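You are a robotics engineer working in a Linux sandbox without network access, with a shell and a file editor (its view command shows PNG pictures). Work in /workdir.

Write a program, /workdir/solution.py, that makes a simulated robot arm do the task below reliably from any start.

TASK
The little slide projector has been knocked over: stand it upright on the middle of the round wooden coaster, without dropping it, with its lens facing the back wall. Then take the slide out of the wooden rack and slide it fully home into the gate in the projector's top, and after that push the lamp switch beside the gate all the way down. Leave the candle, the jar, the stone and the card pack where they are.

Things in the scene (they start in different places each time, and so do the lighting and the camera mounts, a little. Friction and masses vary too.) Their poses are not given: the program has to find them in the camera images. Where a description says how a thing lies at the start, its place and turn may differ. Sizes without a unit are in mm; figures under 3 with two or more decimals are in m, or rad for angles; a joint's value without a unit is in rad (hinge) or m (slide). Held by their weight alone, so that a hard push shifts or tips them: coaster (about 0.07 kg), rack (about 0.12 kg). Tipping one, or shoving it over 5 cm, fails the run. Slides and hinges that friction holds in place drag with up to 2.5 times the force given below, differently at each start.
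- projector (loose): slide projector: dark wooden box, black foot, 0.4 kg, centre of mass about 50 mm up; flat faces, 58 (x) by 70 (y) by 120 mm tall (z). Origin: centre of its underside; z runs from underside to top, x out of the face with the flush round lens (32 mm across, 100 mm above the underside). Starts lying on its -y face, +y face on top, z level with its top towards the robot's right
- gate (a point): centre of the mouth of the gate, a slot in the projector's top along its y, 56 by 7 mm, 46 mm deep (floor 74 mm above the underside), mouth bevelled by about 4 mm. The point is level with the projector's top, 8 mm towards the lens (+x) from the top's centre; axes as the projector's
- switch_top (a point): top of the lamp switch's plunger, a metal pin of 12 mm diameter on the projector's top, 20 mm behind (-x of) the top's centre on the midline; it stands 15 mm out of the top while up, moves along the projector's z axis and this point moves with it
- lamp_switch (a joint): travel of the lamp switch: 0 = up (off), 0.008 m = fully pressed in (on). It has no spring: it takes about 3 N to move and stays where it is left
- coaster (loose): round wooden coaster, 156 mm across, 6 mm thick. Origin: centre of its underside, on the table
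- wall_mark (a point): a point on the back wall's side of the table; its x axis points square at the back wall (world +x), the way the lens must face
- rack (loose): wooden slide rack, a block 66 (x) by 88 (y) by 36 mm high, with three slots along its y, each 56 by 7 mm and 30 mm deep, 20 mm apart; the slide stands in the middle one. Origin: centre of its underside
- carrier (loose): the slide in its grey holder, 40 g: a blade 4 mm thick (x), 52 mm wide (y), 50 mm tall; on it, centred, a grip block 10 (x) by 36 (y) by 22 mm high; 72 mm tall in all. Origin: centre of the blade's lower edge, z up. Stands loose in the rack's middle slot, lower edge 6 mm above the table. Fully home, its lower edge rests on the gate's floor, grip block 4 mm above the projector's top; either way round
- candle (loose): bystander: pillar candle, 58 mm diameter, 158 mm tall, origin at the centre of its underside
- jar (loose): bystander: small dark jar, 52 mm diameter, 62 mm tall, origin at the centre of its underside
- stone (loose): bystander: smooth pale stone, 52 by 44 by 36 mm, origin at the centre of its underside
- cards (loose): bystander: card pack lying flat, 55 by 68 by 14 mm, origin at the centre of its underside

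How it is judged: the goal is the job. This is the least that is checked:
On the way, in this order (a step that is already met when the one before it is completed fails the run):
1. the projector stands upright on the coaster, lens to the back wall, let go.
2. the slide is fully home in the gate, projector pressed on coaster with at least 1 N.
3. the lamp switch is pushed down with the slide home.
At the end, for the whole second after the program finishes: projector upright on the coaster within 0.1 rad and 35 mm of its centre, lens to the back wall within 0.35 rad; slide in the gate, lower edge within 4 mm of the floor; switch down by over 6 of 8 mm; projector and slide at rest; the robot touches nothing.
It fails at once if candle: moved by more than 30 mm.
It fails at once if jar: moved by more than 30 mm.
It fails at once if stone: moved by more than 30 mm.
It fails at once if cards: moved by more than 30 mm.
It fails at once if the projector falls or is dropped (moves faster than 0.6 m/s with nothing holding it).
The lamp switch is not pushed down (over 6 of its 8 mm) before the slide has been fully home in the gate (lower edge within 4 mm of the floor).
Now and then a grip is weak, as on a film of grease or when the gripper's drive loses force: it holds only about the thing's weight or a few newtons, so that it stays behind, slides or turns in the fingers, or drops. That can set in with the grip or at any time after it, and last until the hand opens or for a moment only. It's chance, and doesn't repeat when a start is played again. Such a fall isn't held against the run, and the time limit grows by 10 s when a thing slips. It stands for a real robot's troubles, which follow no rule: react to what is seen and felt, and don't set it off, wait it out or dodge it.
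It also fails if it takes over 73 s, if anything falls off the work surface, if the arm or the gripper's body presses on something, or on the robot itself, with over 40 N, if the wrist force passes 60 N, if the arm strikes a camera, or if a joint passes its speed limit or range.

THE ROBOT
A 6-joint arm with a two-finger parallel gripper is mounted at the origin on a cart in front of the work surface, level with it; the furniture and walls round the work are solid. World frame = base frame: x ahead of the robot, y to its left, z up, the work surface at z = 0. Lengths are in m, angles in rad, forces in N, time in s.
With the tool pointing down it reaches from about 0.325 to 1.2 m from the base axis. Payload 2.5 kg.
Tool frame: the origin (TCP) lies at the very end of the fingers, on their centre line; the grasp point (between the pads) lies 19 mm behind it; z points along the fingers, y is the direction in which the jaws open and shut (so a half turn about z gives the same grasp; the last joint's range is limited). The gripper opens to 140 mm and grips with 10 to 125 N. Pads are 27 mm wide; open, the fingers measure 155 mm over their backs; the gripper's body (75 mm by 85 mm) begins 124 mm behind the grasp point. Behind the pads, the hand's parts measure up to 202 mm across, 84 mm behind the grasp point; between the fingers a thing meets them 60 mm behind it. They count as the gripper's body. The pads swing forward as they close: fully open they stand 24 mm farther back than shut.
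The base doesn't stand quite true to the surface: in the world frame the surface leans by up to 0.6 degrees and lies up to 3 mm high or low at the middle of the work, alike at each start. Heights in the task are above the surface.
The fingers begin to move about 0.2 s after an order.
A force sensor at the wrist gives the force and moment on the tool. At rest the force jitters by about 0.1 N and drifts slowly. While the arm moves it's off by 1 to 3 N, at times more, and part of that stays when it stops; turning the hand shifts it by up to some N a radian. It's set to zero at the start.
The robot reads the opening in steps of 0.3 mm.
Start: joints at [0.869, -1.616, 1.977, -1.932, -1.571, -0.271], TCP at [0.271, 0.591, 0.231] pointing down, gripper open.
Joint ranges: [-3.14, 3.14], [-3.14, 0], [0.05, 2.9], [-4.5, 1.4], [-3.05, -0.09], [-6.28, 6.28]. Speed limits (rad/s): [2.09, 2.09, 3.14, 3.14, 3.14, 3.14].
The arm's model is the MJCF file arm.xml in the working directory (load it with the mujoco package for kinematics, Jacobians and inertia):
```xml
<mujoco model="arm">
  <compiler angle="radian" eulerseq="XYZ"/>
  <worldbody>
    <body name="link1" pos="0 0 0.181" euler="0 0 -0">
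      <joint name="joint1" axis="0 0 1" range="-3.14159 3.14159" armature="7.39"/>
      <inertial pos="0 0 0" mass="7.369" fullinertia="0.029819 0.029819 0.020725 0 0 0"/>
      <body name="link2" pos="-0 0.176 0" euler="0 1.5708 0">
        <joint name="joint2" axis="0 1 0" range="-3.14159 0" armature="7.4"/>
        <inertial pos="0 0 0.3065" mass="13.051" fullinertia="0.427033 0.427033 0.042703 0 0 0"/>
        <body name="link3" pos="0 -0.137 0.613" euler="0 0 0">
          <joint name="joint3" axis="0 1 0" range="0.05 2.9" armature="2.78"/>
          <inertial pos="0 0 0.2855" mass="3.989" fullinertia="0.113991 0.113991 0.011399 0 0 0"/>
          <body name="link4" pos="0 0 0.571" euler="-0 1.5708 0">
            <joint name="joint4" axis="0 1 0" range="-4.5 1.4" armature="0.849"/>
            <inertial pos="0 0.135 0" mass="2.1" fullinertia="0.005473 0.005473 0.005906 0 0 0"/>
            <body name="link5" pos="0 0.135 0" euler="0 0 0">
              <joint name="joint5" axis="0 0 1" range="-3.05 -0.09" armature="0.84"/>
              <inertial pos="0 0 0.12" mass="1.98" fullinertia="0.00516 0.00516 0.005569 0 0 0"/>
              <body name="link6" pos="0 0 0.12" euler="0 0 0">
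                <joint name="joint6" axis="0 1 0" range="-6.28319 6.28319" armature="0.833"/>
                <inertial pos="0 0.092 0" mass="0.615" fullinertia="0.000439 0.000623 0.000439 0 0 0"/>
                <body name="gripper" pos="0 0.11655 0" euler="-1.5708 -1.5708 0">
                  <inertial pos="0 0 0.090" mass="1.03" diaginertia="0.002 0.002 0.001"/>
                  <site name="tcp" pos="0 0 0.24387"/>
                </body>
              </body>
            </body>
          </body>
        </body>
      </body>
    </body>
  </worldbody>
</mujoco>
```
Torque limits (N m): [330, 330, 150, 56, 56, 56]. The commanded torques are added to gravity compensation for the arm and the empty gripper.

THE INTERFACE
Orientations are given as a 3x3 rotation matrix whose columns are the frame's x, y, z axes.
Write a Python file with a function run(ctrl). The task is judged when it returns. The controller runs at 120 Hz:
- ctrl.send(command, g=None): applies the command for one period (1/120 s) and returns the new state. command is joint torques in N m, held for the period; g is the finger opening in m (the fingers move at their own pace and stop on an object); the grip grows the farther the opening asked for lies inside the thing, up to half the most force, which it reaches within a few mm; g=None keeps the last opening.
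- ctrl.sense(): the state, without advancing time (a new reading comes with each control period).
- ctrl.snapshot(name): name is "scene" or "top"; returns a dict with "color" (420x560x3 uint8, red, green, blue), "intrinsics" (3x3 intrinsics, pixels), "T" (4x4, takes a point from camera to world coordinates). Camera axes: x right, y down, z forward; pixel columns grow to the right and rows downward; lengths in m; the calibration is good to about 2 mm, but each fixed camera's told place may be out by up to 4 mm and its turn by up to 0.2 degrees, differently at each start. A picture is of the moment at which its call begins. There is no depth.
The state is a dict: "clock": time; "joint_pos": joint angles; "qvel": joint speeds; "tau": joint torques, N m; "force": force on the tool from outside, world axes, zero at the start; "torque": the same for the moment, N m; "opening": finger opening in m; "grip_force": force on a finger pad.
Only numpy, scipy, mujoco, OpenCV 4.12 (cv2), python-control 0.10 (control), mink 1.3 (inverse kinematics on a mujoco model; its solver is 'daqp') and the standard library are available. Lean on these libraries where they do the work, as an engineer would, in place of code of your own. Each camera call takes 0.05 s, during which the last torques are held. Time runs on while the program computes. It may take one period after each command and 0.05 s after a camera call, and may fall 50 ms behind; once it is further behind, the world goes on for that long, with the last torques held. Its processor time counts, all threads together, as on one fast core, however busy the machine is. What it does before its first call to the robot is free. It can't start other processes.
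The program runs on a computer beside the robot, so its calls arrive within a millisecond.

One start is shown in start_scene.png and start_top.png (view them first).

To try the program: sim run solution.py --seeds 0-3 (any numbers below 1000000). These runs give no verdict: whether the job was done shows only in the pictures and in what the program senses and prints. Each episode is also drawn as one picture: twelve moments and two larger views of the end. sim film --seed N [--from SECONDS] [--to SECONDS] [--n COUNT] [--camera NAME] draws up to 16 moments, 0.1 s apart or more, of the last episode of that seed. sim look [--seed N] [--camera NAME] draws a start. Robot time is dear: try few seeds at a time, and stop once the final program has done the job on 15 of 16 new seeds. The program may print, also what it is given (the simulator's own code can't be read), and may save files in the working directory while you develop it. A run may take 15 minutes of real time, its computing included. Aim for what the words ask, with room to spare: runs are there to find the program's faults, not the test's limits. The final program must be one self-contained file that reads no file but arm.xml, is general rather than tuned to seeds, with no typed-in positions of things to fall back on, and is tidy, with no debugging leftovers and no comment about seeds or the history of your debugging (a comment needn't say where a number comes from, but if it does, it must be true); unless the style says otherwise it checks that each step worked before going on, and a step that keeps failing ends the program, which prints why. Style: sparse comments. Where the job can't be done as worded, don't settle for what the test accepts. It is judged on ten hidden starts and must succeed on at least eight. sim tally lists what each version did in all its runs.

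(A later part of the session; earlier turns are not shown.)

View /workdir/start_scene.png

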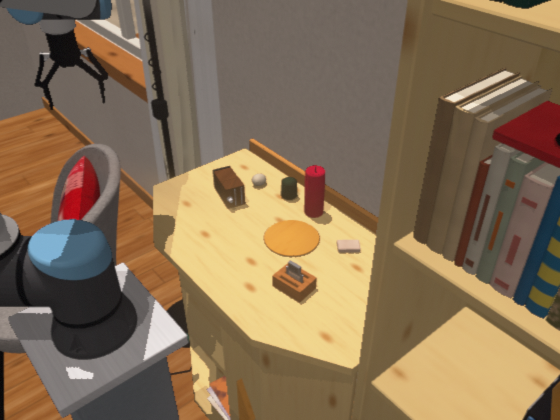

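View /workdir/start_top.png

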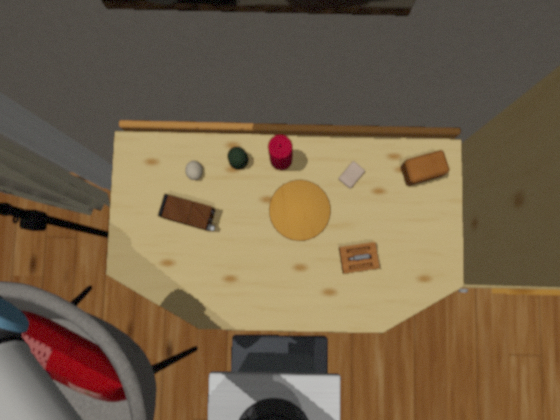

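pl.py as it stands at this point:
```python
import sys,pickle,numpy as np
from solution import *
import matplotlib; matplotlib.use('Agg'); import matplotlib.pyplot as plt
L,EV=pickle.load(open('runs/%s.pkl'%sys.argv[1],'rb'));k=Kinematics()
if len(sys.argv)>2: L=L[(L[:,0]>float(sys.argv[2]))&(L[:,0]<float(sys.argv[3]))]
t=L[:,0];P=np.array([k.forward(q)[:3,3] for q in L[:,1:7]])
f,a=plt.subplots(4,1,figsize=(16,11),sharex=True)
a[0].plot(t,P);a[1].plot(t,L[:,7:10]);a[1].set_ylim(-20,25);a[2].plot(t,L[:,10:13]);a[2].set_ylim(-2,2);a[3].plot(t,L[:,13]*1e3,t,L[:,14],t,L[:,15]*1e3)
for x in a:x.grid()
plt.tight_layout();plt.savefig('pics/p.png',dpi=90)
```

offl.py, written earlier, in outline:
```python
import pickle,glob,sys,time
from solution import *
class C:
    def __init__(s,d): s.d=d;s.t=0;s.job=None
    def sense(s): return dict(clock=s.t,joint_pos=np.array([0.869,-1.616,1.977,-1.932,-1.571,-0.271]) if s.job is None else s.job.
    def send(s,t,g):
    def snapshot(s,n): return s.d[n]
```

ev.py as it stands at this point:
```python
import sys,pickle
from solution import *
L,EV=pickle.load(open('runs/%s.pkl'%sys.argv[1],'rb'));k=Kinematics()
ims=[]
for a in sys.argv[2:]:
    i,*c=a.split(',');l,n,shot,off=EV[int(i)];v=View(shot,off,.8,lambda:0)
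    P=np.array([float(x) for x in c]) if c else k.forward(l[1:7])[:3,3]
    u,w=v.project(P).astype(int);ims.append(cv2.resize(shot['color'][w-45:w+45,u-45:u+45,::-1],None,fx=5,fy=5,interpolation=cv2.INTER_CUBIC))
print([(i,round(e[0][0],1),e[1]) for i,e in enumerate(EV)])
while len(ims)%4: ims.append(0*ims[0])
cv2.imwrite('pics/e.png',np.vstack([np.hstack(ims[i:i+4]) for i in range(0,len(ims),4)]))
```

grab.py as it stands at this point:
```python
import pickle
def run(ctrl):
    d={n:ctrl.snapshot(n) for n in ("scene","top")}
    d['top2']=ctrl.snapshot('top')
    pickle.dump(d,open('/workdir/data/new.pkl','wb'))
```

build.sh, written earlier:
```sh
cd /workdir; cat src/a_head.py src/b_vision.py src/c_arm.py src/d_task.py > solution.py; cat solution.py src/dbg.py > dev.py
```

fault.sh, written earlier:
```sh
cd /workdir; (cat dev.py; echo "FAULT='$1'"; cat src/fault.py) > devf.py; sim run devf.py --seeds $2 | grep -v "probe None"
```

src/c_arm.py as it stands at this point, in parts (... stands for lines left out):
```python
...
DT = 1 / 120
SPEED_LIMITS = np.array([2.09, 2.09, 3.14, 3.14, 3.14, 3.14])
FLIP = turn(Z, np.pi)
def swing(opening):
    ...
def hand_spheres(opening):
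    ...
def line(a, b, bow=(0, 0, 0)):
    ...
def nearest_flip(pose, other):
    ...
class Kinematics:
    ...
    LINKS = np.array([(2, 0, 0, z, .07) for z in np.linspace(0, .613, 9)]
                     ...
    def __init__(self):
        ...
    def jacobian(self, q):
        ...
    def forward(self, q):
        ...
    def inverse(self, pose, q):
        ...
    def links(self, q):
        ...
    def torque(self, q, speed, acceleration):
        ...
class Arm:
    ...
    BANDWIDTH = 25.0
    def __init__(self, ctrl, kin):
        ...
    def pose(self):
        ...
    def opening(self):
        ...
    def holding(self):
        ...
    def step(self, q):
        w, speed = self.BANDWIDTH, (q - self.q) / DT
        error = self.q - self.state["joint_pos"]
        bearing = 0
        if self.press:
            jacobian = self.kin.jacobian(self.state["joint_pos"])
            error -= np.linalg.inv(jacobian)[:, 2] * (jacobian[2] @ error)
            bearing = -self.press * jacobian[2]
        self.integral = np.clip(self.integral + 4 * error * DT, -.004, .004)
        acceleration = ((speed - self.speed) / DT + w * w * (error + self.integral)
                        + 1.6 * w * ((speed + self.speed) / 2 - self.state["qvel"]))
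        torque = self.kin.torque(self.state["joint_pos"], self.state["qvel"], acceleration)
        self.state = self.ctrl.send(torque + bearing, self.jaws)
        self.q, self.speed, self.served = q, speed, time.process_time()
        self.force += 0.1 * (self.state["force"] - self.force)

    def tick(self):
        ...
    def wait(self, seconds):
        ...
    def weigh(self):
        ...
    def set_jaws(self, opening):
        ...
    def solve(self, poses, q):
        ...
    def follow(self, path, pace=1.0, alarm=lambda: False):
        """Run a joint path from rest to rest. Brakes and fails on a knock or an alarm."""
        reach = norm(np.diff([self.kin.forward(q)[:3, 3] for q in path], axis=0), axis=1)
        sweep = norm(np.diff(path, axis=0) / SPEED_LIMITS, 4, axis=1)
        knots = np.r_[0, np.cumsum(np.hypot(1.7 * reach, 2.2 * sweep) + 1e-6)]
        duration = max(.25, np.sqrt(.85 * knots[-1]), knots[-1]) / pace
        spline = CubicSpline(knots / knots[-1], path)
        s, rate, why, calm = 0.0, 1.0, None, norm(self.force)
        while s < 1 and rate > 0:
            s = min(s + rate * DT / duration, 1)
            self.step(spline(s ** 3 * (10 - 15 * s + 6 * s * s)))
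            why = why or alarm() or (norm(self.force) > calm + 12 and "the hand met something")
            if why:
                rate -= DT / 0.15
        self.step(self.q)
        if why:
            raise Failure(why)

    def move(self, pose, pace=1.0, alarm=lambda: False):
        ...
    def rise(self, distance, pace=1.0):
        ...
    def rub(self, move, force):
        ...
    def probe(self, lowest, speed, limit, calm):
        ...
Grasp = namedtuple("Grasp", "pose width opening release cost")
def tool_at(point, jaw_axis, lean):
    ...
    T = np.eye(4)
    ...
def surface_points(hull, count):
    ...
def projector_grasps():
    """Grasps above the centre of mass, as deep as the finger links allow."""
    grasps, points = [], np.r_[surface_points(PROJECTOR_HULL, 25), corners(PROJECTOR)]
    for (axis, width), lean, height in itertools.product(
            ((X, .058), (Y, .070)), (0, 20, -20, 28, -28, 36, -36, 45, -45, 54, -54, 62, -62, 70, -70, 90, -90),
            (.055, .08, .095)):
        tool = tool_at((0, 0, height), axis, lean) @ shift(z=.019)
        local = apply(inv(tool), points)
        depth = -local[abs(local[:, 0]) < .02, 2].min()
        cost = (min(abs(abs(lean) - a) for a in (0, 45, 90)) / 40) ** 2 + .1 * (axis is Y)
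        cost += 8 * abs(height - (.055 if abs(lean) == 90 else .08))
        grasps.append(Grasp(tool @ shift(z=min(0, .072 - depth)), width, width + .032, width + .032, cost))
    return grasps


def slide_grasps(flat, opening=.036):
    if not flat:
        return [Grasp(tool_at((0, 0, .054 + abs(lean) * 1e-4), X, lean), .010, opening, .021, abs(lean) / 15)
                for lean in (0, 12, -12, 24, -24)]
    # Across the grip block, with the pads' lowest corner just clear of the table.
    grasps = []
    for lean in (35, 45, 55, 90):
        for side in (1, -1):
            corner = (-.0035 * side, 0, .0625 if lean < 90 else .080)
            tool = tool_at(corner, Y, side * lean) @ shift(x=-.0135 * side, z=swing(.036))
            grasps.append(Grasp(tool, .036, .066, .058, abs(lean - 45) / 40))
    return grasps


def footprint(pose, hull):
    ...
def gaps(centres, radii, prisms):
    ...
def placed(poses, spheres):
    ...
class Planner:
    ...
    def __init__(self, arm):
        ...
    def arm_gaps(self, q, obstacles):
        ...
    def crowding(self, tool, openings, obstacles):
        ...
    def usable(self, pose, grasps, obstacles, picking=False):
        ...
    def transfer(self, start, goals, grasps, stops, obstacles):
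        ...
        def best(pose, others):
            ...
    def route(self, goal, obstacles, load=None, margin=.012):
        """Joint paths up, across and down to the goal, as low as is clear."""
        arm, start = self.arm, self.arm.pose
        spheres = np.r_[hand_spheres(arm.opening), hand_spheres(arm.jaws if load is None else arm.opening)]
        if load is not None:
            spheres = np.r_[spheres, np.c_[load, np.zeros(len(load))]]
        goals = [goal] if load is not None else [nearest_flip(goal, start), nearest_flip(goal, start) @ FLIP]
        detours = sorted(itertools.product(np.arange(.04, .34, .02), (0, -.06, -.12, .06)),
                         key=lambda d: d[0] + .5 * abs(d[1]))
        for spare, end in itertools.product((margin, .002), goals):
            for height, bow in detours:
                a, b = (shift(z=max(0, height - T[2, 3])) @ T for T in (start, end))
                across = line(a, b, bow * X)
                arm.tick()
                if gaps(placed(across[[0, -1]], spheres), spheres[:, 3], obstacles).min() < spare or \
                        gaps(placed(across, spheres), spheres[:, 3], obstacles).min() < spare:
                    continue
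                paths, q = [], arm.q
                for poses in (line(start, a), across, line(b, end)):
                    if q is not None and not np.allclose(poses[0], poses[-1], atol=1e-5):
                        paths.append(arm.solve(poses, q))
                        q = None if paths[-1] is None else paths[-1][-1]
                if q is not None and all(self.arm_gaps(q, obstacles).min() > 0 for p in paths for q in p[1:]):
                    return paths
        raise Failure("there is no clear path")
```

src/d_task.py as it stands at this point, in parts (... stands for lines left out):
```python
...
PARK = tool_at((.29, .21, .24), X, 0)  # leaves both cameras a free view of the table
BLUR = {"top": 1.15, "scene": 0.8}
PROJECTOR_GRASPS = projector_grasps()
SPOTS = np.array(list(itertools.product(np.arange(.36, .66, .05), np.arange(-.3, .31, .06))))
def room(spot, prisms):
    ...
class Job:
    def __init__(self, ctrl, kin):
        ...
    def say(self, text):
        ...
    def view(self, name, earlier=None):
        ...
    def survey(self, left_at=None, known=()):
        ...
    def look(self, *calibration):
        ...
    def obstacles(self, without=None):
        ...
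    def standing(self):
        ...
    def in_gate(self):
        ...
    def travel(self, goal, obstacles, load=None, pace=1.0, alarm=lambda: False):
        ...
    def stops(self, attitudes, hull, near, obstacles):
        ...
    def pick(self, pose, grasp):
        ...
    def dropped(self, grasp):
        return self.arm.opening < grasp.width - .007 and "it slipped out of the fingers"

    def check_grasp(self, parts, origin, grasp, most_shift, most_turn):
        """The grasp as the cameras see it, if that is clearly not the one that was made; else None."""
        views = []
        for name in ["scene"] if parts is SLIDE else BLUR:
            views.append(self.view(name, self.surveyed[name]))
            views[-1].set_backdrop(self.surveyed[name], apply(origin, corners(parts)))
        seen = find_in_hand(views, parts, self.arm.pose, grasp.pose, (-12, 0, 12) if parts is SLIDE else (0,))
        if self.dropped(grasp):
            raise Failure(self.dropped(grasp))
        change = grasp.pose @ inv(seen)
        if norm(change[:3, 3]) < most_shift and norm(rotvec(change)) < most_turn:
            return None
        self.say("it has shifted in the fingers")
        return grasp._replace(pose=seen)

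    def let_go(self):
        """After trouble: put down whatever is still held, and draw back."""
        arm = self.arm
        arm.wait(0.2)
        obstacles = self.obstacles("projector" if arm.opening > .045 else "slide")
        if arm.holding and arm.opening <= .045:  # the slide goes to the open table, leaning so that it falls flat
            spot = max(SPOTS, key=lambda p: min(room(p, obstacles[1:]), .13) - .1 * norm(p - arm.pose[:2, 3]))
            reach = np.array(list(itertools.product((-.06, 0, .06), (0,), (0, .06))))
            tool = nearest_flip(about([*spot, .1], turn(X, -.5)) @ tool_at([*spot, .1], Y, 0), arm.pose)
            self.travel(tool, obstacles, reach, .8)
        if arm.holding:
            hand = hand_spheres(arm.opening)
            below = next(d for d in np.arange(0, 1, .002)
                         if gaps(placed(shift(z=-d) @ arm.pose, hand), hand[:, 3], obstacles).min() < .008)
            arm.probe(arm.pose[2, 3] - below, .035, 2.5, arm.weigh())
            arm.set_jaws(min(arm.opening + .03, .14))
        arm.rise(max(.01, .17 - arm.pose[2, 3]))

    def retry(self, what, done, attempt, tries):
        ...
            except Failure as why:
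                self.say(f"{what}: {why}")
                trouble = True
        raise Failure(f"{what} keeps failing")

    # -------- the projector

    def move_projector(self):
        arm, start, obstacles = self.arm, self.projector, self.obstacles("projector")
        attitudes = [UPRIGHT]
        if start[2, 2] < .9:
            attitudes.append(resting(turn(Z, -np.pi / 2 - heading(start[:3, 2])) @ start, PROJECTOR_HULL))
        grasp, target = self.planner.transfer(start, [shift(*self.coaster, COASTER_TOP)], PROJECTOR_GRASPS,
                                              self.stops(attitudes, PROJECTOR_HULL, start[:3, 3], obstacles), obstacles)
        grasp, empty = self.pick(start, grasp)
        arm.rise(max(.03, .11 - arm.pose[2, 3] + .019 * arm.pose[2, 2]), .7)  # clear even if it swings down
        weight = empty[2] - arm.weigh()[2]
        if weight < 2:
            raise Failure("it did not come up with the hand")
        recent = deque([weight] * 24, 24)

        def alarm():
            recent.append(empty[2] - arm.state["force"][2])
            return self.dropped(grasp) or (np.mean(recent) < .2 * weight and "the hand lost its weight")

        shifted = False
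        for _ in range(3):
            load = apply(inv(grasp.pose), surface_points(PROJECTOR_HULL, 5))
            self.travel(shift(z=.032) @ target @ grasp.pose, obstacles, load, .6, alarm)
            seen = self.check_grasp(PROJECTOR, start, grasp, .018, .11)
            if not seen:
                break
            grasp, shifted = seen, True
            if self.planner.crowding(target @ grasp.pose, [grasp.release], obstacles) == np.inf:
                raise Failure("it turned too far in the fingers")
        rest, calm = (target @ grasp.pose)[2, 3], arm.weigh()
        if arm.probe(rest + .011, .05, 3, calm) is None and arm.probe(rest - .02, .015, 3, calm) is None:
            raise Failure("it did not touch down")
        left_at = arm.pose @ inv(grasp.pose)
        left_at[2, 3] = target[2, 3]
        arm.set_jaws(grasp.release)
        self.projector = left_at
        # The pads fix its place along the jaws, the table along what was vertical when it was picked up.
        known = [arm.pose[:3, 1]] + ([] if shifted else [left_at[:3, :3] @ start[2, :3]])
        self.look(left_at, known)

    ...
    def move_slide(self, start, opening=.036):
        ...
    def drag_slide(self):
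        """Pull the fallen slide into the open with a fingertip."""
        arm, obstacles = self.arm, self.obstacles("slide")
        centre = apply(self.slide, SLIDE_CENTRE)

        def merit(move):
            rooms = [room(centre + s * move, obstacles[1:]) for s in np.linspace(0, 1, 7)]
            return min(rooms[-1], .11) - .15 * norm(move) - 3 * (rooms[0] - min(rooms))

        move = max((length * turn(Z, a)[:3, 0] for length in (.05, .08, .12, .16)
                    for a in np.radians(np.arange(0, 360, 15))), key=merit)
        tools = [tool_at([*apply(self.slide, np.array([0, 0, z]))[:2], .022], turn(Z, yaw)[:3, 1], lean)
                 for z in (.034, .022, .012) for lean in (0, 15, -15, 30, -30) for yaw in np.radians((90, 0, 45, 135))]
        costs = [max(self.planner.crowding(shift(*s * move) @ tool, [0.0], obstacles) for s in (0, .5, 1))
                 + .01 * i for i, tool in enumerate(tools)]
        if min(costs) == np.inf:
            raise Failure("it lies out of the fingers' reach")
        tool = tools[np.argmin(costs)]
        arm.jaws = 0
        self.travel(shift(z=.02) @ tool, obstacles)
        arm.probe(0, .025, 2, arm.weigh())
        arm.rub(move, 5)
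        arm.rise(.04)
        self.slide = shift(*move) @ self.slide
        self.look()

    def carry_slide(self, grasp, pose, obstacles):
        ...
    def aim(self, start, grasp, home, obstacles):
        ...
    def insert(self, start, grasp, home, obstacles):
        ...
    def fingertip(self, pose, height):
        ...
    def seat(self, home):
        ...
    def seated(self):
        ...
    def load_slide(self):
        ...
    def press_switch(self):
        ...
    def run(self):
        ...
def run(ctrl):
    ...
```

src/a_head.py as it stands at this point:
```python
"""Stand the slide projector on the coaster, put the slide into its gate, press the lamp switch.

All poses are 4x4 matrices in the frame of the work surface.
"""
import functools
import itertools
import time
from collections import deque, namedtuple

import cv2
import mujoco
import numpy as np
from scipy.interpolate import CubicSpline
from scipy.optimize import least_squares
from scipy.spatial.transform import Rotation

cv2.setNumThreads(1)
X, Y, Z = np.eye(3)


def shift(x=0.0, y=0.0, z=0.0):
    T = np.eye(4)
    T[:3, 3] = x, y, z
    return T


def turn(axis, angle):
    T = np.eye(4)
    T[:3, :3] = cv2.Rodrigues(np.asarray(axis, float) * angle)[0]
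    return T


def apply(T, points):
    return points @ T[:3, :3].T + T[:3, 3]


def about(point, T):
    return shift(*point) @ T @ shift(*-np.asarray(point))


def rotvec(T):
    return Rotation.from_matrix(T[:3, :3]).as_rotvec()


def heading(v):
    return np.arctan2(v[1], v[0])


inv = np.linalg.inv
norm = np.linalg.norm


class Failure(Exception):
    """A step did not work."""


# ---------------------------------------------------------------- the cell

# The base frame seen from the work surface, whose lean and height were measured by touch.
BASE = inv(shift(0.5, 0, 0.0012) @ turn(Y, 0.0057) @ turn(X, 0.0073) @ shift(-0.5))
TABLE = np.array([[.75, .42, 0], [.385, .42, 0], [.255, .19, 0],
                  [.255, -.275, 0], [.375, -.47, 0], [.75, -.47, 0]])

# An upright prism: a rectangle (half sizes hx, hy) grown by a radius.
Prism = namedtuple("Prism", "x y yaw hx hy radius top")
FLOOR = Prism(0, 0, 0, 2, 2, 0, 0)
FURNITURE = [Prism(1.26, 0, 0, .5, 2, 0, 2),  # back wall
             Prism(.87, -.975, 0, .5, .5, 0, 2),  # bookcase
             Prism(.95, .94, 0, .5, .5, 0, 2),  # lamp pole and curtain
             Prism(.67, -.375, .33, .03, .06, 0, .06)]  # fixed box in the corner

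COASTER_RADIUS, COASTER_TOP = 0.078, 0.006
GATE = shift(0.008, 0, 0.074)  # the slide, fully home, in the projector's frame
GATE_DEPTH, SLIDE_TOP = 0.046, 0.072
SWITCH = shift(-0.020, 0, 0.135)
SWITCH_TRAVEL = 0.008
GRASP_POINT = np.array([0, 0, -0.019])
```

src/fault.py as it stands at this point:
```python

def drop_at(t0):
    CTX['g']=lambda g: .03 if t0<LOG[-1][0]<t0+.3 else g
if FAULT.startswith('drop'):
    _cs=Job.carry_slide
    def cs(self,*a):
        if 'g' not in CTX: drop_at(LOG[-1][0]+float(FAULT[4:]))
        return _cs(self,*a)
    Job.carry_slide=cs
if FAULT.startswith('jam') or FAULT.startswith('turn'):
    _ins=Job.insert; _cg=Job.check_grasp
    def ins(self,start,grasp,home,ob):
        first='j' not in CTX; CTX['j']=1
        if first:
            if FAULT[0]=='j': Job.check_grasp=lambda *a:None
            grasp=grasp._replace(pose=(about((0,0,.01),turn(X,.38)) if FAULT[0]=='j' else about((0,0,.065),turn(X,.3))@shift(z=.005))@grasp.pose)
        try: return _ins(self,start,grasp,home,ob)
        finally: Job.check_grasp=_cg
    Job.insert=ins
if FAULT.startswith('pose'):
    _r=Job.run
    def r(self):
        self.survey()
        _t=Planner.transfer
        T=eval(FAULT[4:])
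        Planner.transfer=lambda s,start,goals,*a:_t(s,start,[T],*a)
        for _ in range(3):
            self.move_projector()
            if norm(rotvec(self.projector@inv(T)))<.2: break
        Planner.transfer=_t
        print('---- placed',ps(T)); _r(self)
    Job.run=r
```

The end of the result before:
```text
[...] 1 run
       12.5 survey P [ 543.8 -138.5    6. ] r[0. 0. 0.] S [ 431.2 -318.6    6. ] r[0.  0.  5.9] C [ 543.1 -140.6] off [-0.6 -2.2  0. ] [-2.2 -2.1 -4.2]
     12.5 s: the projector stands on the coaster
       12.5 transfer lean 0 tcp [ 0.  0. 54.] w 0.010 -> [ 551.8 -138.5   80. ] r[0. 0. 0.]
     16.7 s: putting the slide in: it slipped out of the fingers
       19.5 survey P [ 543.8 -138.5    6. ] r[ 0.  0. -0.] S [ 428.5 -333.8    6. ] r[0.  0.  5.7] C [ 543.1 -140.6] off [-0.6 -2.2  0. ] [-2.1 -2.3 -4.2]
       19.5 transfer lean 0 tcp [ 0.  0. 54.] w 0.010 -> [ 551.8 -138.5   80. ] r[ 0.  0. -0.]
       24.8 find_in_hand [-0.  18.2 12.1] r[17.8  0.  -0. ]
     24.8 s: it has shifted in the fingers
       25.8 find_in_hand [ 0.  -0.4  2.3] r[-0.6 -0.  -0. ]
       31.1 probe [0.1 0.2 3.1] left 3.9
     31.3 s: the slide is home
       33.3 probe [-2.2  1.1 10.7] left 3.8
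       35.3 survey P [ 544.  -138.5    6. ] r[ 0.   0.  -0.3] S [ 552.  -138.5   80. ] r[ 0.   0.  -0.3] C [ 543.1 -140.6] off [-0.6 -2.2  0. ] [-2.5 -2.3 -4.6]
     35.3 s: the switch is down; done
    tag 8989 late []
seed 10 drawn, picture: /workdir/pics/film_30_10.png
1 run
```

```bash
cd /workdir; python pl.py 5368 19 37; cat > d1.py <<'E'
from offl import *
L,EV=pickle.load(open('runs/5368.pkl','rb'))
c,j=mk('data/s008.pkl');j.projector=shift(.452,.016,.006);j.arm.q=L[-1,1:7];c.op=c.w=L[-1,13];j.arm.jaws=0;j.arm.step(j.arm.q)
print(j.arm.q,j.arm.pose,j.arm.opening);ob=j.obstacles('slide');print(j.planner.arm_gaps(j.arm.q,ob)*1e3)
E
python d1.py
```

View /workdir/pics/p.png

```text
[-0.5 -1.5  2.3 -2.3 -1.5 -5.8] [[ 0.6 -0.8 -0.   0.6]
 [-0.8 -0.6  0.  -0.1]
 [-0.1  0.  -1.   0. ]
 [ 0.   0.   0.   1. ]] 0.031832
[328.1 323.4 185.1 237.6 381.6 370.  197.6 326.  320.7 381.  206.4 195.2 303.8 157.2 386. ]
```

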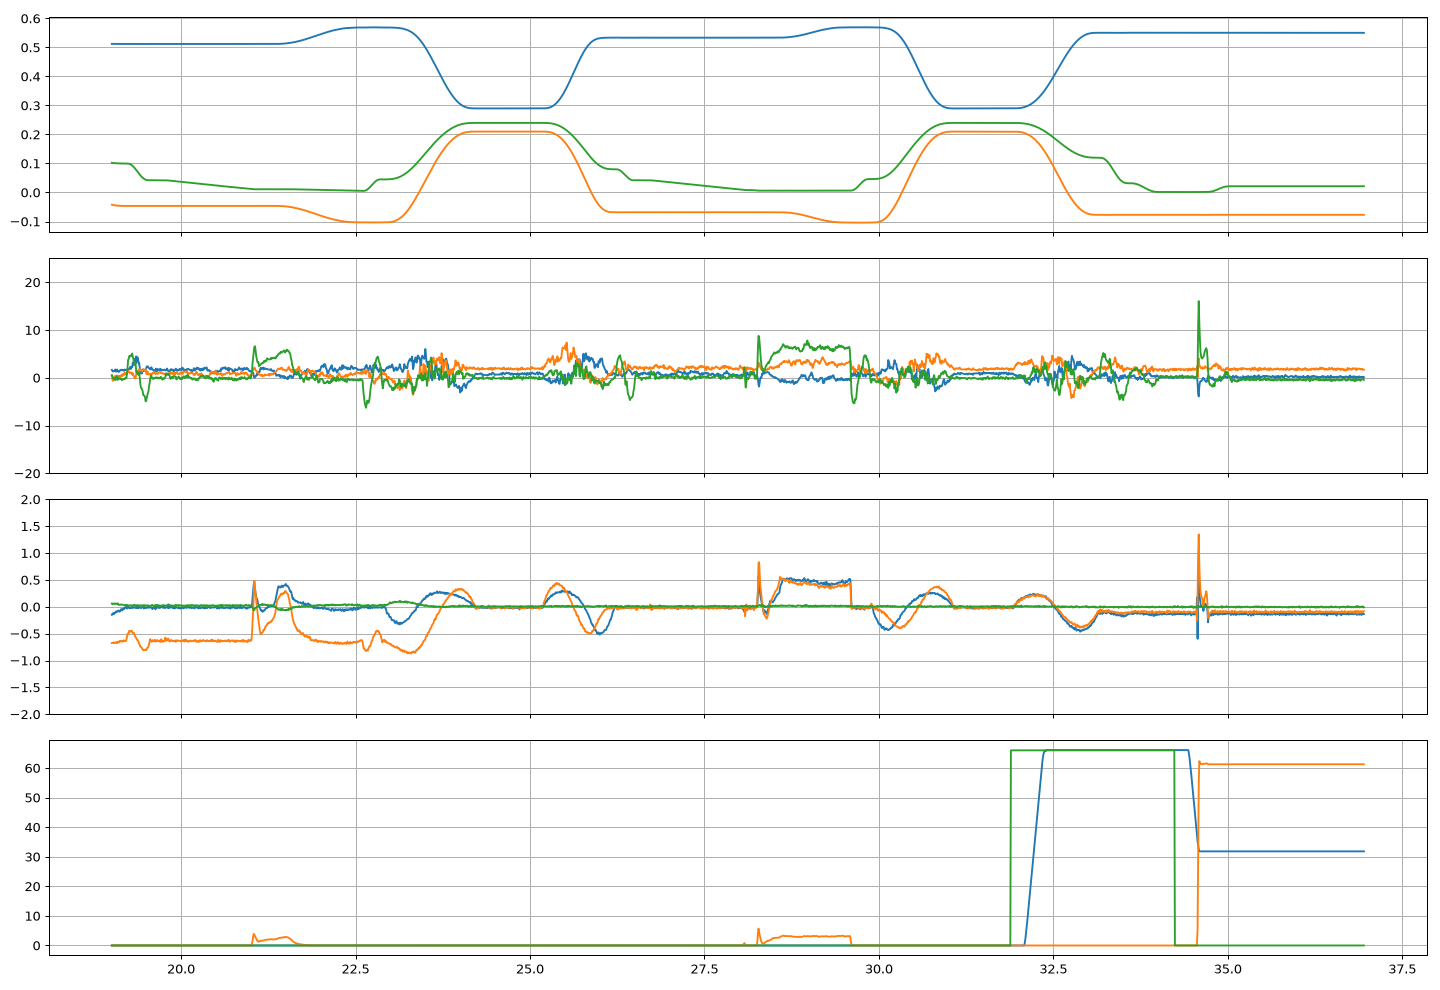

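```bash
cd /workdir; python - <<'E'
s=open('src/c_arm.py').read()
s=s.replace("""        goals = [goal] if load is not None else [nearest_flip(goal, start), nearest_flip(goal, start) @ FLIP]
""","""        goals = [goal]
        if load is None:  # either way round will do: the nearer, unless that winds up the last joint
            goals = [nearest_flip(goal, start), nearest_flip(goal, start) @ FLIP]
            direct = arm.solve(line(start, goals[0]), arm.q)
            if direct is not None and abs(direct[-1, 5]) > 2.6:
                goals.reverse()
""")
s=s.replace("""        error = self.q - self.state["joint_pos"]
""","""        error, lag = self.q - self.state["joint_pos"], (speed + self.speed) / 2 - self.state["qvel"]
""")
s=s.replace("""            error -= np.linalg.inv(jacobian)[:, 2] * (jacobian[2] @ error)
            bearing = -self.press * jacobian[2]""","""            vertical = np.outer(inv(jacobian)[:, 2], jacobian[2])
            error, lag, bearing = error - vertical @ error, lag - .75 * vertical @ lag, -self.press * jacobian[2]""")
s=s.replace("""        acceleration = ((speed - self.speed) / DT + w * w * (error + self.integral)
                        + 1.6 * w * ((speed + self.speed) / 2 - self.state["qvel"]))""","""        acceleration = (speed - self.speed) / DT + w * w * (error + self.integral) + 1.6 * w * lag""")
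s=s.replace("for lean in (35, 45, 55, 90):","for lean in (22, 28, 35, 45, 55, 90):").replace("abs(lean - 45) / 40","abs(lean - 35) / 40")
open('src/c_arm.py','w').write(s)
s=open('src/d_task.py').read()
s=s.replace("""            self.travel(tool, obstacles, reach, .8)
""","""            with contextlib.suppress(Failure):
                self.travel(tool, obstacles, reach, .8)
""")
s=s.replace("arm.probe(0, .025, 2, arm.weigh())","arm.probe(0, .03, 2, arm.weigh())").replace("self.travel(shift(z=.02) @ tool, obstacles)","self.travel(shift(z=.012) @ tool, obstacles)")
open('src/d_task.py','w').write(s)
E
sed -i 's/^import functools/import contextlib\nimport functools/' src/a_head.py
sh build.sh; sh fault.sh drop0.25 8 | tail -n +8; sh fault.sh drop0.22 12 | tail -n +8;  sh fault.sh jam 13 | tail -n +8
```

```text
       11.3 survey P [451.9  16.1   6. ] r[0. 0. 0.] S [ 473.4 -265.8    6. ] r[ 0.   0.  -8.4] C [451.9  16.7] off [0.2 0.5 0. ] [-3.6  1.  -2.2]
     11.3 s: the projector stands on the coaster
       11.3 transfer lean 0 tcp [ 0.  0. 54.] w 0.010 -> [459.9  16.1  80. ] r[0. 0. 0.]
     15.5 s: putting the slide in: it slipped out of the fingers
       17.5 survey P [451.7  16.    6. ] r[ 0.   0.  -0.7] S [522.9 -78.5   2. ] r[-59.7 -70.9 -63.4] C [451.9  16.7] off [0.2 0.5 0. ] [-3.7  1.1 -2.2]
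       20.2 probe [-0.4  0.4  5.8] left 11.5
       24.3 survey P [451.6  16.1   6. ] r[ 0.   0.  -0.9] S [ 574.7 -131.     2. ] r[-61.9 -69.7 -65.7] C [451.9  16.7] off [0.2 0.5 0. ] [-3.7  1.  -2.2]
       24.3 transfer lean 35 tcp [ 7.1  0.  54.1] w 0.036 -> [459.6  16.  100. ] r[ 0.   0.  -0.9]
       30.3 find_in_hand [ 1. -0. -3.] r[ 0.  -1.5  0. ]
       32.8 probe [0.  0.1 3.8] left 1.0
       36.5 probe [-0.2  0.2  3.4] left 3.9
     36.8 s: the slide is home
       38.6 probe [-1.9  0.6 11.1] left 3.8
       40.3 survey P [452.   15.9   6. ] r[ 0.   0.  -0.6] S [460.   15.9  80. ] r[ 0.   0.  -0.6] C [451.9  16.7] off [0.2 0.5 0. ] [-3.5  0.7 -2.4]
     40.3 s: the switch is down; done
    tag 5368 late []
seed 8 drawn, picture: /workdir/pics/film_31_8.png
1 run
       12.4 survey P [564.2 -78.    6. ] r[0. 0. 0.] S [ 370.9 -217.7    6. ] r[  0.    0.  -11.1] C [564.  -78.2] off [ 0.  -3.1  0. ] [-1.5  1.9  0.8]
     12.4 s: the projector stands on the coaster
       12.4 transfer lean 0 tcp [ 0.  0. 54.] w 0.010 -> [572.2 -78.   80. ] r[0. 0. 0.]
     16.5 s: putting the slide in: it slipped out of the fingers
       18.9 survey P [564.2 -77.9   6. ] r[ 0.   0.  -0.4] S [ 375.  -212.8    6. ] r[  0.    0.  -11.6] C [564.  -78.2] off [ 0.  -3.1  0. ] [-1.4  1.7  0.6]
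       18.9 transfer lean 0 tcp [ 0.  0. 54.] w 0.010 -> [572.2 -78.   80. ] r[ 0.   0.  -0.4]
       23.9 find_in_hand [ -0.  -30.7  26.8] r[-55.9   0.    0. ]
     23.9 s: it has shifted in the fingers
     25.0 s: putting the slide in: there is no clear path
       30.1 probe [-0.1  0.3  1.9] left 32.1
       33.0 survey P [564.3 -78.    6. ] r[ 0.   0.  -0.4] S [377.9  28.3   2. ] r[-105.3  -30.6 -111.8] C [564.  -78.2] off [ 0.  -3.1  0. ] [-1.4  1.6  0.6]
       33.0 transfer lean 35 tcp [ 7.1  0.  54.1] w 0.036 -> [572.3 -78.  100. ] r[  0.    0.  179.6]
       38.9 find_in_hand [-0.1  0.  -0.9] r[0.  1.1 0. ]
       41.6 probe [-0.   0.4  2.7] left 0.5
       45.4 probe [-0.2  0.3  4.1] left 3.9
     45.7 s: the slide is home
       47.6 probe [-1.7  0.6 11. ] left 3.8
       49.6 survey P [564.6 -78.1   6. ] r[ 0.   0.  -0.4] S [572.6 -78.1  80. ] r[ 0.   0.  -0.4] C [564.  -78.2] off [ 0.  -3.1  0. ] [-1.5  1.5  0.3]
     49.6 s: the switch is down; done
    tag 2169 late []
seed 12 drawn, picture: /workdir/pics/film_32_12.png
1 run
       11.9 survey P [ 477.8 -143.5    6. ] r[ 0.  0. -0.] S [ 397.4 -386.9    6. ] r[  0.   0. -12.] C [ 476.4 -144.5] off [-1.3 -1.1  0. ] [ 0.3 -1.3 -1.1]
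     11.9 s: the projector stands on the coaster
       11.9 transfer lean 0 tcp [ 0.  0. 54.] w 0.010 -> [ 485.8 -143.5   80. ] r[ 0.  0. -0.]
       19.0 probe [0.2 1.3 3.6] left 27.2
       22.8 probe [-0.   0.8  4.4] left 3.9
     23.0 s: the slide is home
       24.9 probe [-1.8  1.1  9.9] left 3.8
       26.9 survey P [ 478.1 -144.3    6. ] r[ 0.   0.  -0.5] S [ 486.1 -144.4   80. ] r[ 0.   0.  -0.5] C [ 476.4 -144.5] off [-1.3 -1.1  0. ] [ 0.2 -1.6 -1.4]
     26.9 s: the switch is down; done
    tag 0169 late []
seed 13 drawn, picture: /workdir/pics/film_33_13.png
1 run
```

```bash
cd /workdir; sed -i 's/about((0,0,.01),turn(X,.38))/shift(y=.004,z=.024)@about((0,0,.01),turn(X,-.4))/' src/fault.py; sh fault.sh jam 6 | tail -n +8; sh fault.sh "poseshift(.45,.13)@turn(Z,2.2)@ON_BACK" 9 | tail -n +3;  sh fault.sh "poseshift(.5,.1)@turn(Z,3)@resting(turn(X,-np.pi/2),PROJECTOR_HULL)" 11 | tail -n +3
```

```text
       12.2 survey P [617.7  29.8   6. ] r[0. 0. 0.] S [ 388.8 -377.1    6. ] r[  0.    0.  -30.9] C [615.8  33.5] off [-1.7  1.   0. ] [-1.1 -2.7 -3.8]
     12.2 s: the projector stands on the coaster
       12.2 transfer lean 0 tcp [ 0.  0. 54.] w 0.010 -> [625.7  29.8  80. ] r[0. 0. 0.]
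       20.6 probe [-0.1 -1.3  3.9] left 4.4
       23.7 probe [ 0.2 -0.2  3.2] left 3.9
     24.0 s: the slide is home
       25.8 probe [-1.7  0.5  9.9] left 3.8
       27.6 survey P [617.6  29.    6. ] r[0.  0.  0.3] S [625.6  29.   80. ] r[0.  0.  0.3] C [615.8  33.5] off [-1.7  1.   0. ] [-1.7 -3.2 -4.7]
     27.6 s: the switch is down; done
    tag 5172 late []
seed 6 drawn, picture: /workdir/pics/film_34_6.png
1 run
  printed:
       0.6 survey P [568.7 193.4  35. ] r[89.9  5.8  5.8] S [ 535.5 -370.9    6. ] r[  0.   0. -10.] C [542.  -84.9] off [0. 0. 0.] [ 3.7 -4.9 -1.9]
       0.7 transfer lean 70 tcp [  0.  -17.9  48.5] w 0.058 -> [542.  -84.9   6. ] r[0. 0. 0.]
       7.5 find_in_hand [-0.   0.2  4.2] r[-0.4 -0.  -0. ]
       9.2 probe [-0.2  0.3  2.3] left 20.7
       12.0 survey P [542.2 -84.9   6. ] r[0. 0. 0.] S [ 530.4 -373.6    6. ] r[  0.   0. -10.] C [536.9 -87.6] off [-5.1 -2.7  0. ] [ 1.4 -4.5 -3.5]
       12.1 transfer lean 20 tcp [-6.5  0.  62.1] w 0.070 -> [414.7 178.5  29. ] r[ 94.9 -48.3  94.9]
       20.2 find_in_hand [-1.  -0.  -2.2] r[-0.   0.6  0. ]
       21.8 probe [ 0.2 -0.7  4.4] left 20.6
       24.8 survey P [414.7 178.7  29. ] r[ 94.9 -48.3  94.9] S [ 533.1 -375.3    6. ] r[  0.   0. -10.] C [537.1 -89.2] off [-2.4 -4.3  0. ] [ 4.1 -6.8 -3.5]
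    ---- placed [414.7 178.5  29. ] r[ 94.9 -48.3  94.9]
       25.4 survey P [414.7 178.6  29. ] r[ 94.8 -48.3  94.8] S [ 533.1 -375.1    6. ] r[  0.   0. -10.] C [539.6 -89.2] off [-2.4 -4.3  0. ] [ 4.3 -6.9 -3.5]
       25.4 transfer lean 20 tcp [-6.5  0.  62.1] w 0.070 -> [539.6 -89.2   6. ] r[0. 0. 0.]
       32.9 find_in_hand [ 3.1  0.  -6.3] r[0. 1. 0.]
       34.2 probe [-0.1  0.   3.8] left 24.3
       36.8 survey P [539.8 -89.3   6. ] r[ 0.  0. -0.] S [ 529.7 -372.8    6. ] r[ 0.   0.  -9.9] C [536.2 -86.7] off [-5.8 -1.8  0. ] [ 0.8 -4.  -3.5]
     36.8 s: the projector stands on the coaster
       36.8 transfer lean 0 tcp [ 0.  0. 54.] w 0.010 -> [547.8 -89.3  80. ] r[ 0.  0. -0.]
       41.6 find_in_hand [-0.   0.8 -0.5] r[-0.3 -0.  -0. ]
       44.3 probe [ 0.1 -0.1  2.4] left 3.3
       47.2 probe [0.4 0.2 3.8] left 3.9
     47.4 s: the slide is home
       49.4 probe [-2.   0.8 10.5] left 3.8
       51.4 survey P [540.  -89.4   6. ] r[0. 0. 0.] S [548.  -89.3  80. ] r[0. 0. 0.] C [536.2 -86.7] off [-5.8 -1.8  0. ] [ 0.3 -3.9 -3.8]
     51.4 s: the switch is down; done
    tag 2823 late []
seed 9 drawn, picture: /workdir/pics/film_35_9.png
1 run
  printed:
       0.7 survey P [422.7 330.8  35. ] r[ 89.6 -10.1 -10.1] S [ 339.1 -394.7    6. ] r[  0.    0.  -15.9] C [ 503.  -102.3] off [0. 0. 0.] [0.3 0.7 1. ]
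       0.7 transfer lean 45 tcp [  0.  -13.4  66.6] w 0.058 -> [ 503.  -102.3    6. ] r[0. 0. 0.]
       8.1 find_in_hand [  0.    3.8 -10.7] r[ 0.6 -0.   0. ]
       9.4 probe [-0.1  0.3  2.1] left 26.3
       11.8 survey P [ 503.2 -102.5    6. ] r[0. 0. 0.] S [ 343.4 -395.3    6. ] r[  0.    0.  -15.8] C [ 507.3 -100.3] off [ 4.3 -0.6  0. ] [ 2.7 -0.5  1.8]
       11.9 transfer lean 45 tcp [ 0.  13.4 66.6] w 0.058 -> [508.5 159.4  35. ] r[  -8.7 -123.1  123.1]
       20.1 find_in_hand [ 0.  -4.1  1.6] r[-2.9 -0.  -0. ]
       21.6 probe [-0.5 -0.   4.7] left 21.6
       24.1 survey P [508.  159.6  35. ] r[  -8.8 -123.1  123.1] S [ 346.  -392.6    6. ] r[  0.   0. -16.] C [509.9 -97.7] off [6.9 2.1 0. ] [3.7 0.3 3.4]
    ---- placed [508.5 159.4  35. ] r[  -8.7 -123.1  123.1]
       24.7 survey P [507.9 159.5  35. ] r[  -7.8 -123.5  123.5] S [ 346.  -392.6    6. ] r[  0.    0.  -15.9] C [509.9 -97.7] off [6.9 2.1 0. ] [ 5.  -0.6  3.6]
       24.8 transfer lean 45 tcp [ 0.  13.4 66.6] w 0.058 -> [509.9 -97.7   6. ] r[0. 0. 0.]
       32.0 find_in_hand [-0.  -2.5  5.2] r[-2. -0. -0.]
       33.6 probe [-0.6 -0.2  4.6] left 20.5
       36.4 survey P [510.1 -97.6   6. ] r[ 0.  0. -0.] S [ 345.  -393.9    6. ] r[  0.   0. -16.] C [508.9 -99. ] off [5.9 0.7 0. ] [ 3.8 -0.4  2.8]
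     36.4 s: the projector stands on the coaster
       36.4 transfer lean 0 tcp [ 0.  0. 54.] w 0.010 -> [518.1 -97.6  80. ] r[ 0.  0. -0.]
       42.0 find_in_hand [-0.   0.7  0. ] r[ 0.3  0.  -0. ]
       44.7 probe [-0.3  0.1  2.8] left 3.3
       47.6 probe [-0.1  0.6  4.1] left 3.9
     47.8 s: the slide is home
       49.8 probe [-1.5  0.8 10. ] left 3.8
       51.8 survey P [510.2 -97.7   6. ] r[ 0.   0.  -0.4] S [518.2 -97.8  80. ] r[ 0.   0.  -0.4] C [508.9 -99. ] off [5.9 0.7 0. ] [ 3.2 -0.4  2.3]
     51.8 s: the switch is down; done
    tag 8345 late []
seed 11 drawn, picture: /workdir/pics/film_36_11.png
1 run
```

```bash
cd /workdir; python - <<'E'
s=open('src/d_task.py').read()
a=s.index("        weight = empty[2] - arm.weigh()[2]");b=s.index("            seen = self.check_grasp(PROJECTOR")
s=s[:a]+'''        if empty[2] - arm.weigh()[2] < 2:
            self.confirm_held(grasp)
        shifted = False
        for _ in range(3):
            self.carry_projector(grasp, shift(z=.032) @ target, obstacles)
'''+s[b:]
s=s.replace('''    def move_projector(self):''','''    def confirm_held(self, grasp):
        """The weight is missing: if the projector rests on the table, rising draws the fingers off it."""
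        self.say("the hand does not feel the projector's weight")
        if not self.dropped(grasp):
            self.arm.rise(.06, .7)
            self.arm.wait(.2)
        if self.dropped(grasp):
            raise Failure("it stayed behind")

    def carry_projector(self, grasp, pose, obstacles):
        load = apply(inv(grasp.pose), surface_points(PROJECTOR_HULL, 5))
        recent = deque([self.arm.weigh()[2]] * 24, 24)
        limit = recent[0] + 3

        def alarm():
            recent.append(self.arm.state["force"][2])
            if np.mean(recent) > limit:
                return Lightened()
            return self.dropped(grasp)

        try:
            self.travel(pose @ grasp.pose, obstacles, load, .6, alarm)
        except Lightened:
            self.confirm_held(grasp)
            self.travel(pose @ grasp.pose, obstacles, load, .6, lambda: self.dropped(grasp))

    def move_projector(self):''')
s=s.replace('''return self.arm.opening < grasp.width - .007 and "it slipped out of the fingers"''','''return self.arm.opening < grasp.width - .007 and Failure("it slipped out of the fingers")''')
s=s.replace("raise Failure(self.dropped(grasp))","raise self.dropped(grasp)")
s=s.replace("[self.arm.weigh()[2]] * 24","[self.arm.force[2]] * 24")
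open('src/d_task.py','w').write(s)
s=open('src/c_arm.py').read()
s=s.replace('and "the hand met something")','and Failure("the hand met something"))').replace("raise Failure(why)","raise why").replace("Brakes and fails on a knock or an alarm.","Brakes and fails on a knock, or if alarm() gives a Failure.")
s=s.replace("cost += 8 *","cost += 16 *")
open('src/c_arm.py','w').write(s)
s=open('src/a_head.py').read()
s=s.replace('''    """A step did not work."""
''','''    """A step did not work."""


class Lightened(Failure):
    """The hand no longer feels the weight it was carrying."""
''')
open('src/a_head.py','w').write(s)
s=open('src/fault.py').read()
s=s.replace("shift(y=.004,z=.024)@about((0,0,.01),turn(X,-.4))","inv(shift(0,.018,-.0255)@turn(X,.43))")
open('src/fault.py','w').write(s)
E
sh build.sh; python ev.py 2823 8,.45,.13,.03 9,.45,.13,.03 >/dev/null; sh fault.sh jam 0 | tail -n +8
for s in $(seq 100 135); do sim run grab.py --seeds $s >/dev/null; mv data/new.pkl data/s$s.pkl; done; OMP_NUM_THREADS=1 python offl.py
```

View /workdir/pics/e.png

```text
       11.9 survey P [518.1 -79.6   6. ] r[0. 0. 0.] S [ 522.2 -345.2    6. ] r[ 0.   0.  11.8] C [515.7 -80.2] off [-2.3 -0.8  0. ] [-0.5 -1.3 -1.8]
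     11.9 s: the projector stands on the coaster
       11.9 transfer lean 0 tcp [ 0.  0. 54.] w 0.010 -> [526.1 -79.6  80. ] r[0. 0. 0.]
       19.3 probe [-1.   1.2  3.7] left 0.8
       21.7 probe [-0.1 -0.2  2.9] left 14.2
     21.9 s: putting the slide in: it stands 17 mm too high
       24.1 survey P [518.  -79.4   6. ] r[0.  0.  0.1] S [526.  -79.3  80. ] r[0.  0.  0.1] C [515.7 -80.2] off [-2.3 -0.8  0. ] [-0.8 -1.2 -1.9]
       24.1 transfer lean 0 tcp [ 0.  0. 54.] w 0.010 -> [526.  -79.3  80. ] r[0.  0.  0.1]
       27.4 find_in_hand [ -0.    2.  -26.5] r[3.9 0.  0. ]
     27.4 s: it has shifted in the fingers
       28.9 find_in_hand [-0.   1.4 -1.2] r[4.4 0.  0. ]
     28.9 s: it has shifted in the fingers
       29.7 find_in_hand [-0.   1.8  0.6] r[1.8 0.  0. ]
       34.7 probe [-0.2  0.3  2.7] left 14.7
     34.9 s: putting the slide in: it stands 18 mm too high
       37.1 survey P [517.7 -79.3   6. ] r[0.  0.  0.4] S [525.7 -79.3  80. ] r[0.  0.  0.4] C [515.7 -80.2] off [-2.3 -0.8  0. ] [-1.  -1.2 -2. ]
       37.1 transfer lean 0 tcp [ 0.  0. 54.] w 0.010 -> [525.7 -79.3  80. ] r[0.  0.  0.4]
       40.4 find_in_hand [ -0.    2.5 -26.2] r[4. 0. 0.]
     40.4 s: it has shifted in the fingers
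       42.0 find_in_hand [ 0.  -0.2 -1.9] r[3.1 0.  0. ]
       46.8 probe [-0.1  0.4  2.9] left 14.8
     47.1 s: putting the slide in: it stands 18 mm too high
       49.2 survey P [517.8 -79.3   6. ] r[0.  0.  0.6] S [525.8 -79.2  80. ] r[0.  0.  0.6] C [515.7 -80.2] off [-2.3 -0.8  0. ] [-0.9 -1.1 -2. ]
       49.2 transfer lean 0 tcp [ 0.  0. 54.] w 0.010 -> [525.8 -79.2  80. ] r[0.  0.  0.6]
       52.7 find_in_hand [ -0.    2.8 -27.1] r[ 4.7  0.  -0. ]
     52.7 s: it has shifted in the fingers
       54.3 find_in_hand [-0.   1.  -0.5] r[ 4.  0. -0.]
     54.3 s: it has shifted in the fingers
       55.2 find_in_hand [-0.  1. -1.] r[ 0.6  0.  -0. ]
       60.2 probe [0.3 0.1 2.1] left 15.0
     60.4 s: putting the slide in: it stands 18 mm too high
       62.6 survey P [517.9 -79.4   6. ] r[0.  0.  0.5] S [525.9 -79.3  80. ] r[0.  0.  0.5] C [515.7 -80.2] off [-2.3 -0.8  0. ] [-0.8 -1.1 -1.9]
       62.6 transfer lean 0 tcp [ 0.  0. 54.] w 0.010 -> [525.9 -79.3  80. ] r[0.  0.  0.5]
       66.0 find_in_hand [ -0.    2.3 -27. ] r[ 4.2  0.  -0. ]
     66.0 s: it has shifted in the fingers
       67.4 find_in_hand [ 0.  -0.1 -1.2] r[ 2.9  0.  -0. ]
       72.3 probe [0.3 0.3 2.3] left 15.0
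     72.5 s: putting the slide in: it stands 18 mm too high
       74.7 survey P [517.9 -79.3   6. ] r[0.  0.  0.7] S [525.9 -79.3  80. ] r[0.  0.  0.7] C [515.7 -80.2] off [-2.3 -0.8  0. ] [-0.8 -1.1 -1.9]
       74.7 transfer lean 0 tcp [ 0.  0. 54.] w 0.010 -> [525.9 -79.3  80. ] r[0.  0.  0.7]
       78.0 find_in_hand [ -0.    2.3 -27.6] r[ 4.8  0.  -0. ]
     78.0 s: it has shifted in the fingers
       79.5 find_in_hand [ 0.  -0.6 -2.3] r[ 1.4  0.  -0. ]
    tag 8550 late []
seed 0 drawn, picture: /workdir/pics/film_37_0.png
1 run
data/s000.pkl 0.6 0.7 3.8 lean 45 [  0.  -13.4  66.6] direct [0.4 0. ] [array([537.4,  79.8,  97.1])] slide lean 0 0.0
data/s001.pkl 0.6 0.6 3.8 lean 62 [  0.  -16.8  71.1] direct [0. 0.] [array([549.4,  37.9,  97.7])] slide lean 0 0.0
data/s002.pkl 0.6 0.7 5.0 lean 20 [ 0.  -6.3 62.7] direct [1.3 0.1] [array([474.5, 133.9, 186.7]), array([552.6,  44.1, 260. ]), array([630.6, -45.7, 172. ])] slide lean 0 0.0
data/s003.pkl 0.6 0.6 4.1 lean 45 [  0.  -13.4  66.6] direct [0. 0.] [array([480. , -55.4,  97.3])] slide lean 0 0.0
data/s004.pkl 0.6 0.7 3.7 lean 62 [  0.  -16.8  71.1] (array([ 592.6, -165.9,    6. ]), array([ 0.,  0., 60.])) [2.1 1.7] [array([585. , 163.1, 181.9]), array([596.1,  -5.6, 260. ]), array([ 607.1, -174.3,  183.5])] slide lean 0 0.0
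data/s005.pkl 0.6 0.6 3.5 lean 54 [  0.  -11.6  46.6] direct [0.4 0. ] [array([471. ,  38.1,  88. ])] slide lean 0 0.0
data/s006.pkl 0.5 0.6 4.1 lean 45 [  0.  -13.4  66.6] direct [0. 0.] [array([552.4,  51.3,  97.3])] slide lean 0 0.0
data/s007.pkl 0.8 0.8 4.6 lean 28 [ 0.  -8.9 63.2] direct [0. 0.] [array([571.6,   9.9,  97.7])] slide lean 0 0.0
data/s008.pkl 0.7 0.7 3.9 lean 45 [  0.  -13.4  66.6] direct [0. 0.] [array([463.1, 129.3,  97.1])] slide lean 0 0.0
data/s009.pkl 0.6 0.6 3.8 lean 70 [  0.  -17.9  73.5] direct [0.9 0. ] [array([559.3,   4.4,  98.8])] slide lean 0 0.0
data/s010.pkl 0.6 0.6 3.7 lean 54 [ -0.  -15.4  68.8] direct [0. 0.] [array([557. ,  22.2,  97.5])] slide lean 0 0.0
data/s011.pkl 0.6 0.6 3.8 lean 45 [  0.  -13.4  66.6] direct [0. 0.] [array([457.4,  68.8,  97.3])] slide lean 0 0.0
data/s012.pkl 0.5 0.6 4.4 lean 28 [ 0.  -8.9 63.2] direct [0. 0.] [array([514.3,  51. ,  97.7])] slide lean 0 0.0
data/s013.pkl 0.5 0.6 4.1 lean 45 [  0.  -13.4  66.6] direct [0. 0.] [array([491.1, -40.2,  97.3])] slide lean 0 0.0
data/s100.pkl 0.5 0.6 4.2 lean 45 [  0.  -13.4  66.6] direct [0. 0.] [array([525.6, -69. ,  97.1])] slide lean 0 0.0
data/s101.pkl 0.6 0.6 3.9 lean 45 [  0.  -13.4  66.6] direct [0. 0.] [array([505.6,  48.7,  97.3])] slide lean 0 0.0
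data/s102.pkl 0.5 0.6 4.0 lean 45 [  0.  -13.4  66.6] direct [0. 0.] [array([514.5,  17.2,  97.1])] slide lean 0 0.0
data/s103.pkl 0.6 0.6 4.0 lean 45 [  0.  -13.4  66.6] direct [0. 0.] [array([494.1, -60. ,  97.3])] slide lean 0 0.0
data/s104.pkl 0.6 0.6 3.7 lean 45 [  0.  -13.4  66.6] direct [0. 0.] [array([460.1, 146.3,  97.3])] slide lean 0 0.0
data/s105.pkl 0.6 0.7 3.8 lean 45 [  0.  -13.4  66.6] direct [0. 0.] [array([475.5,  65.8,  97.3])] slide lean 0 0.0
data/s106.pkl 0.6 0.7 3.6 lean 62 [  0.  -16.8  46.1] (array([610.2, -49.5,   6. ]), array([ 0.,  0., 30.])) [4.1 0.5] [array([492.9,  85.8,  85.2])] slide lean 0 0.0
data/s107.pkl 0.6 0.6 3.7 lean 45 [  0.  -13.4  66.6] direct [0. 0.] [array([518.7,  48.5,  97.3])] slide lean 0 0.0
data/s108.pkl 0.6 0.6 3.5 lean 54 [  0.  -15.4  68.8] direct [0. 0.] [array([559.1,  15.8,  97.5])] slide lean 0 0.0
data/s109.pkl 0.6 0.6 4.0 lean 28 [ 0.  -8.9 63.2] direct [0. 0.] [array([523.8, 114.7,  97.7])] slide lean 0 0.0
data/s110.pkl 0.6 0.6 3.6 lean 70 [  0.  -17.9  48.5] direct [0.7 0. ] [array([510.9,  53.4,  85.8])] slide lean 0 0.0
data/s111.pkl 0.6 0.6 4.0 lean 45 [  0.  -13.4  66.6] direct [0. 0.] [array([455.1,  31.9,  97.3])] slide lean 0 0.0
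data/s112.pkl 0.6 0.6 3.9 lean 45 [  0.  -13.4  66.6] direct [0. 0.] [array([553.5,  96.2,  97.1])] slide lean 0 0.0
data/s113.pkl 0.6 0.6 3.9 lean 45 [ -0.  -13.4  66.6] direct [0. 0.] [array([512. ,  -0.6,  97.3])] slide lean 0 0.0
data/s114.pkl 0.6 0.6 4.2 lean 45 [ -0.  -13.4  66.6] direct [0. 0.] [array([479.7, -95.7,  97.3])] slide lean 0 0.0
Traceback (most recent call last):
  File "/workdir/offl.py", line 16, in <module>
    c,j=mk(f);t0=c.t;ob=j.obstacles('projector');goal=shift(*j.coaster,.006)
        ~~^^^
  File "/workdir/offl.py", line 13, in mk
    c=C(pickle.load(open(f,'rb')));j=Job(c,Kinematics());c.job=j;j.survey();return c,j
                                                                 ~~~~~~~~^^
  File "/workdir/solution.py", line 933, in survey
    self.projector = find_projector(top, side, self.coaster, taken)
                     ~~~~~~~~~~~~~~^^^^^^^^^^^^^^^^^^^^^^^^^^^^^^^^
  File "/workdir/solution.py", line 396, in find_projector
    raise Failure("cannot find the projector")
solution.Failure: cannot find the projector
```

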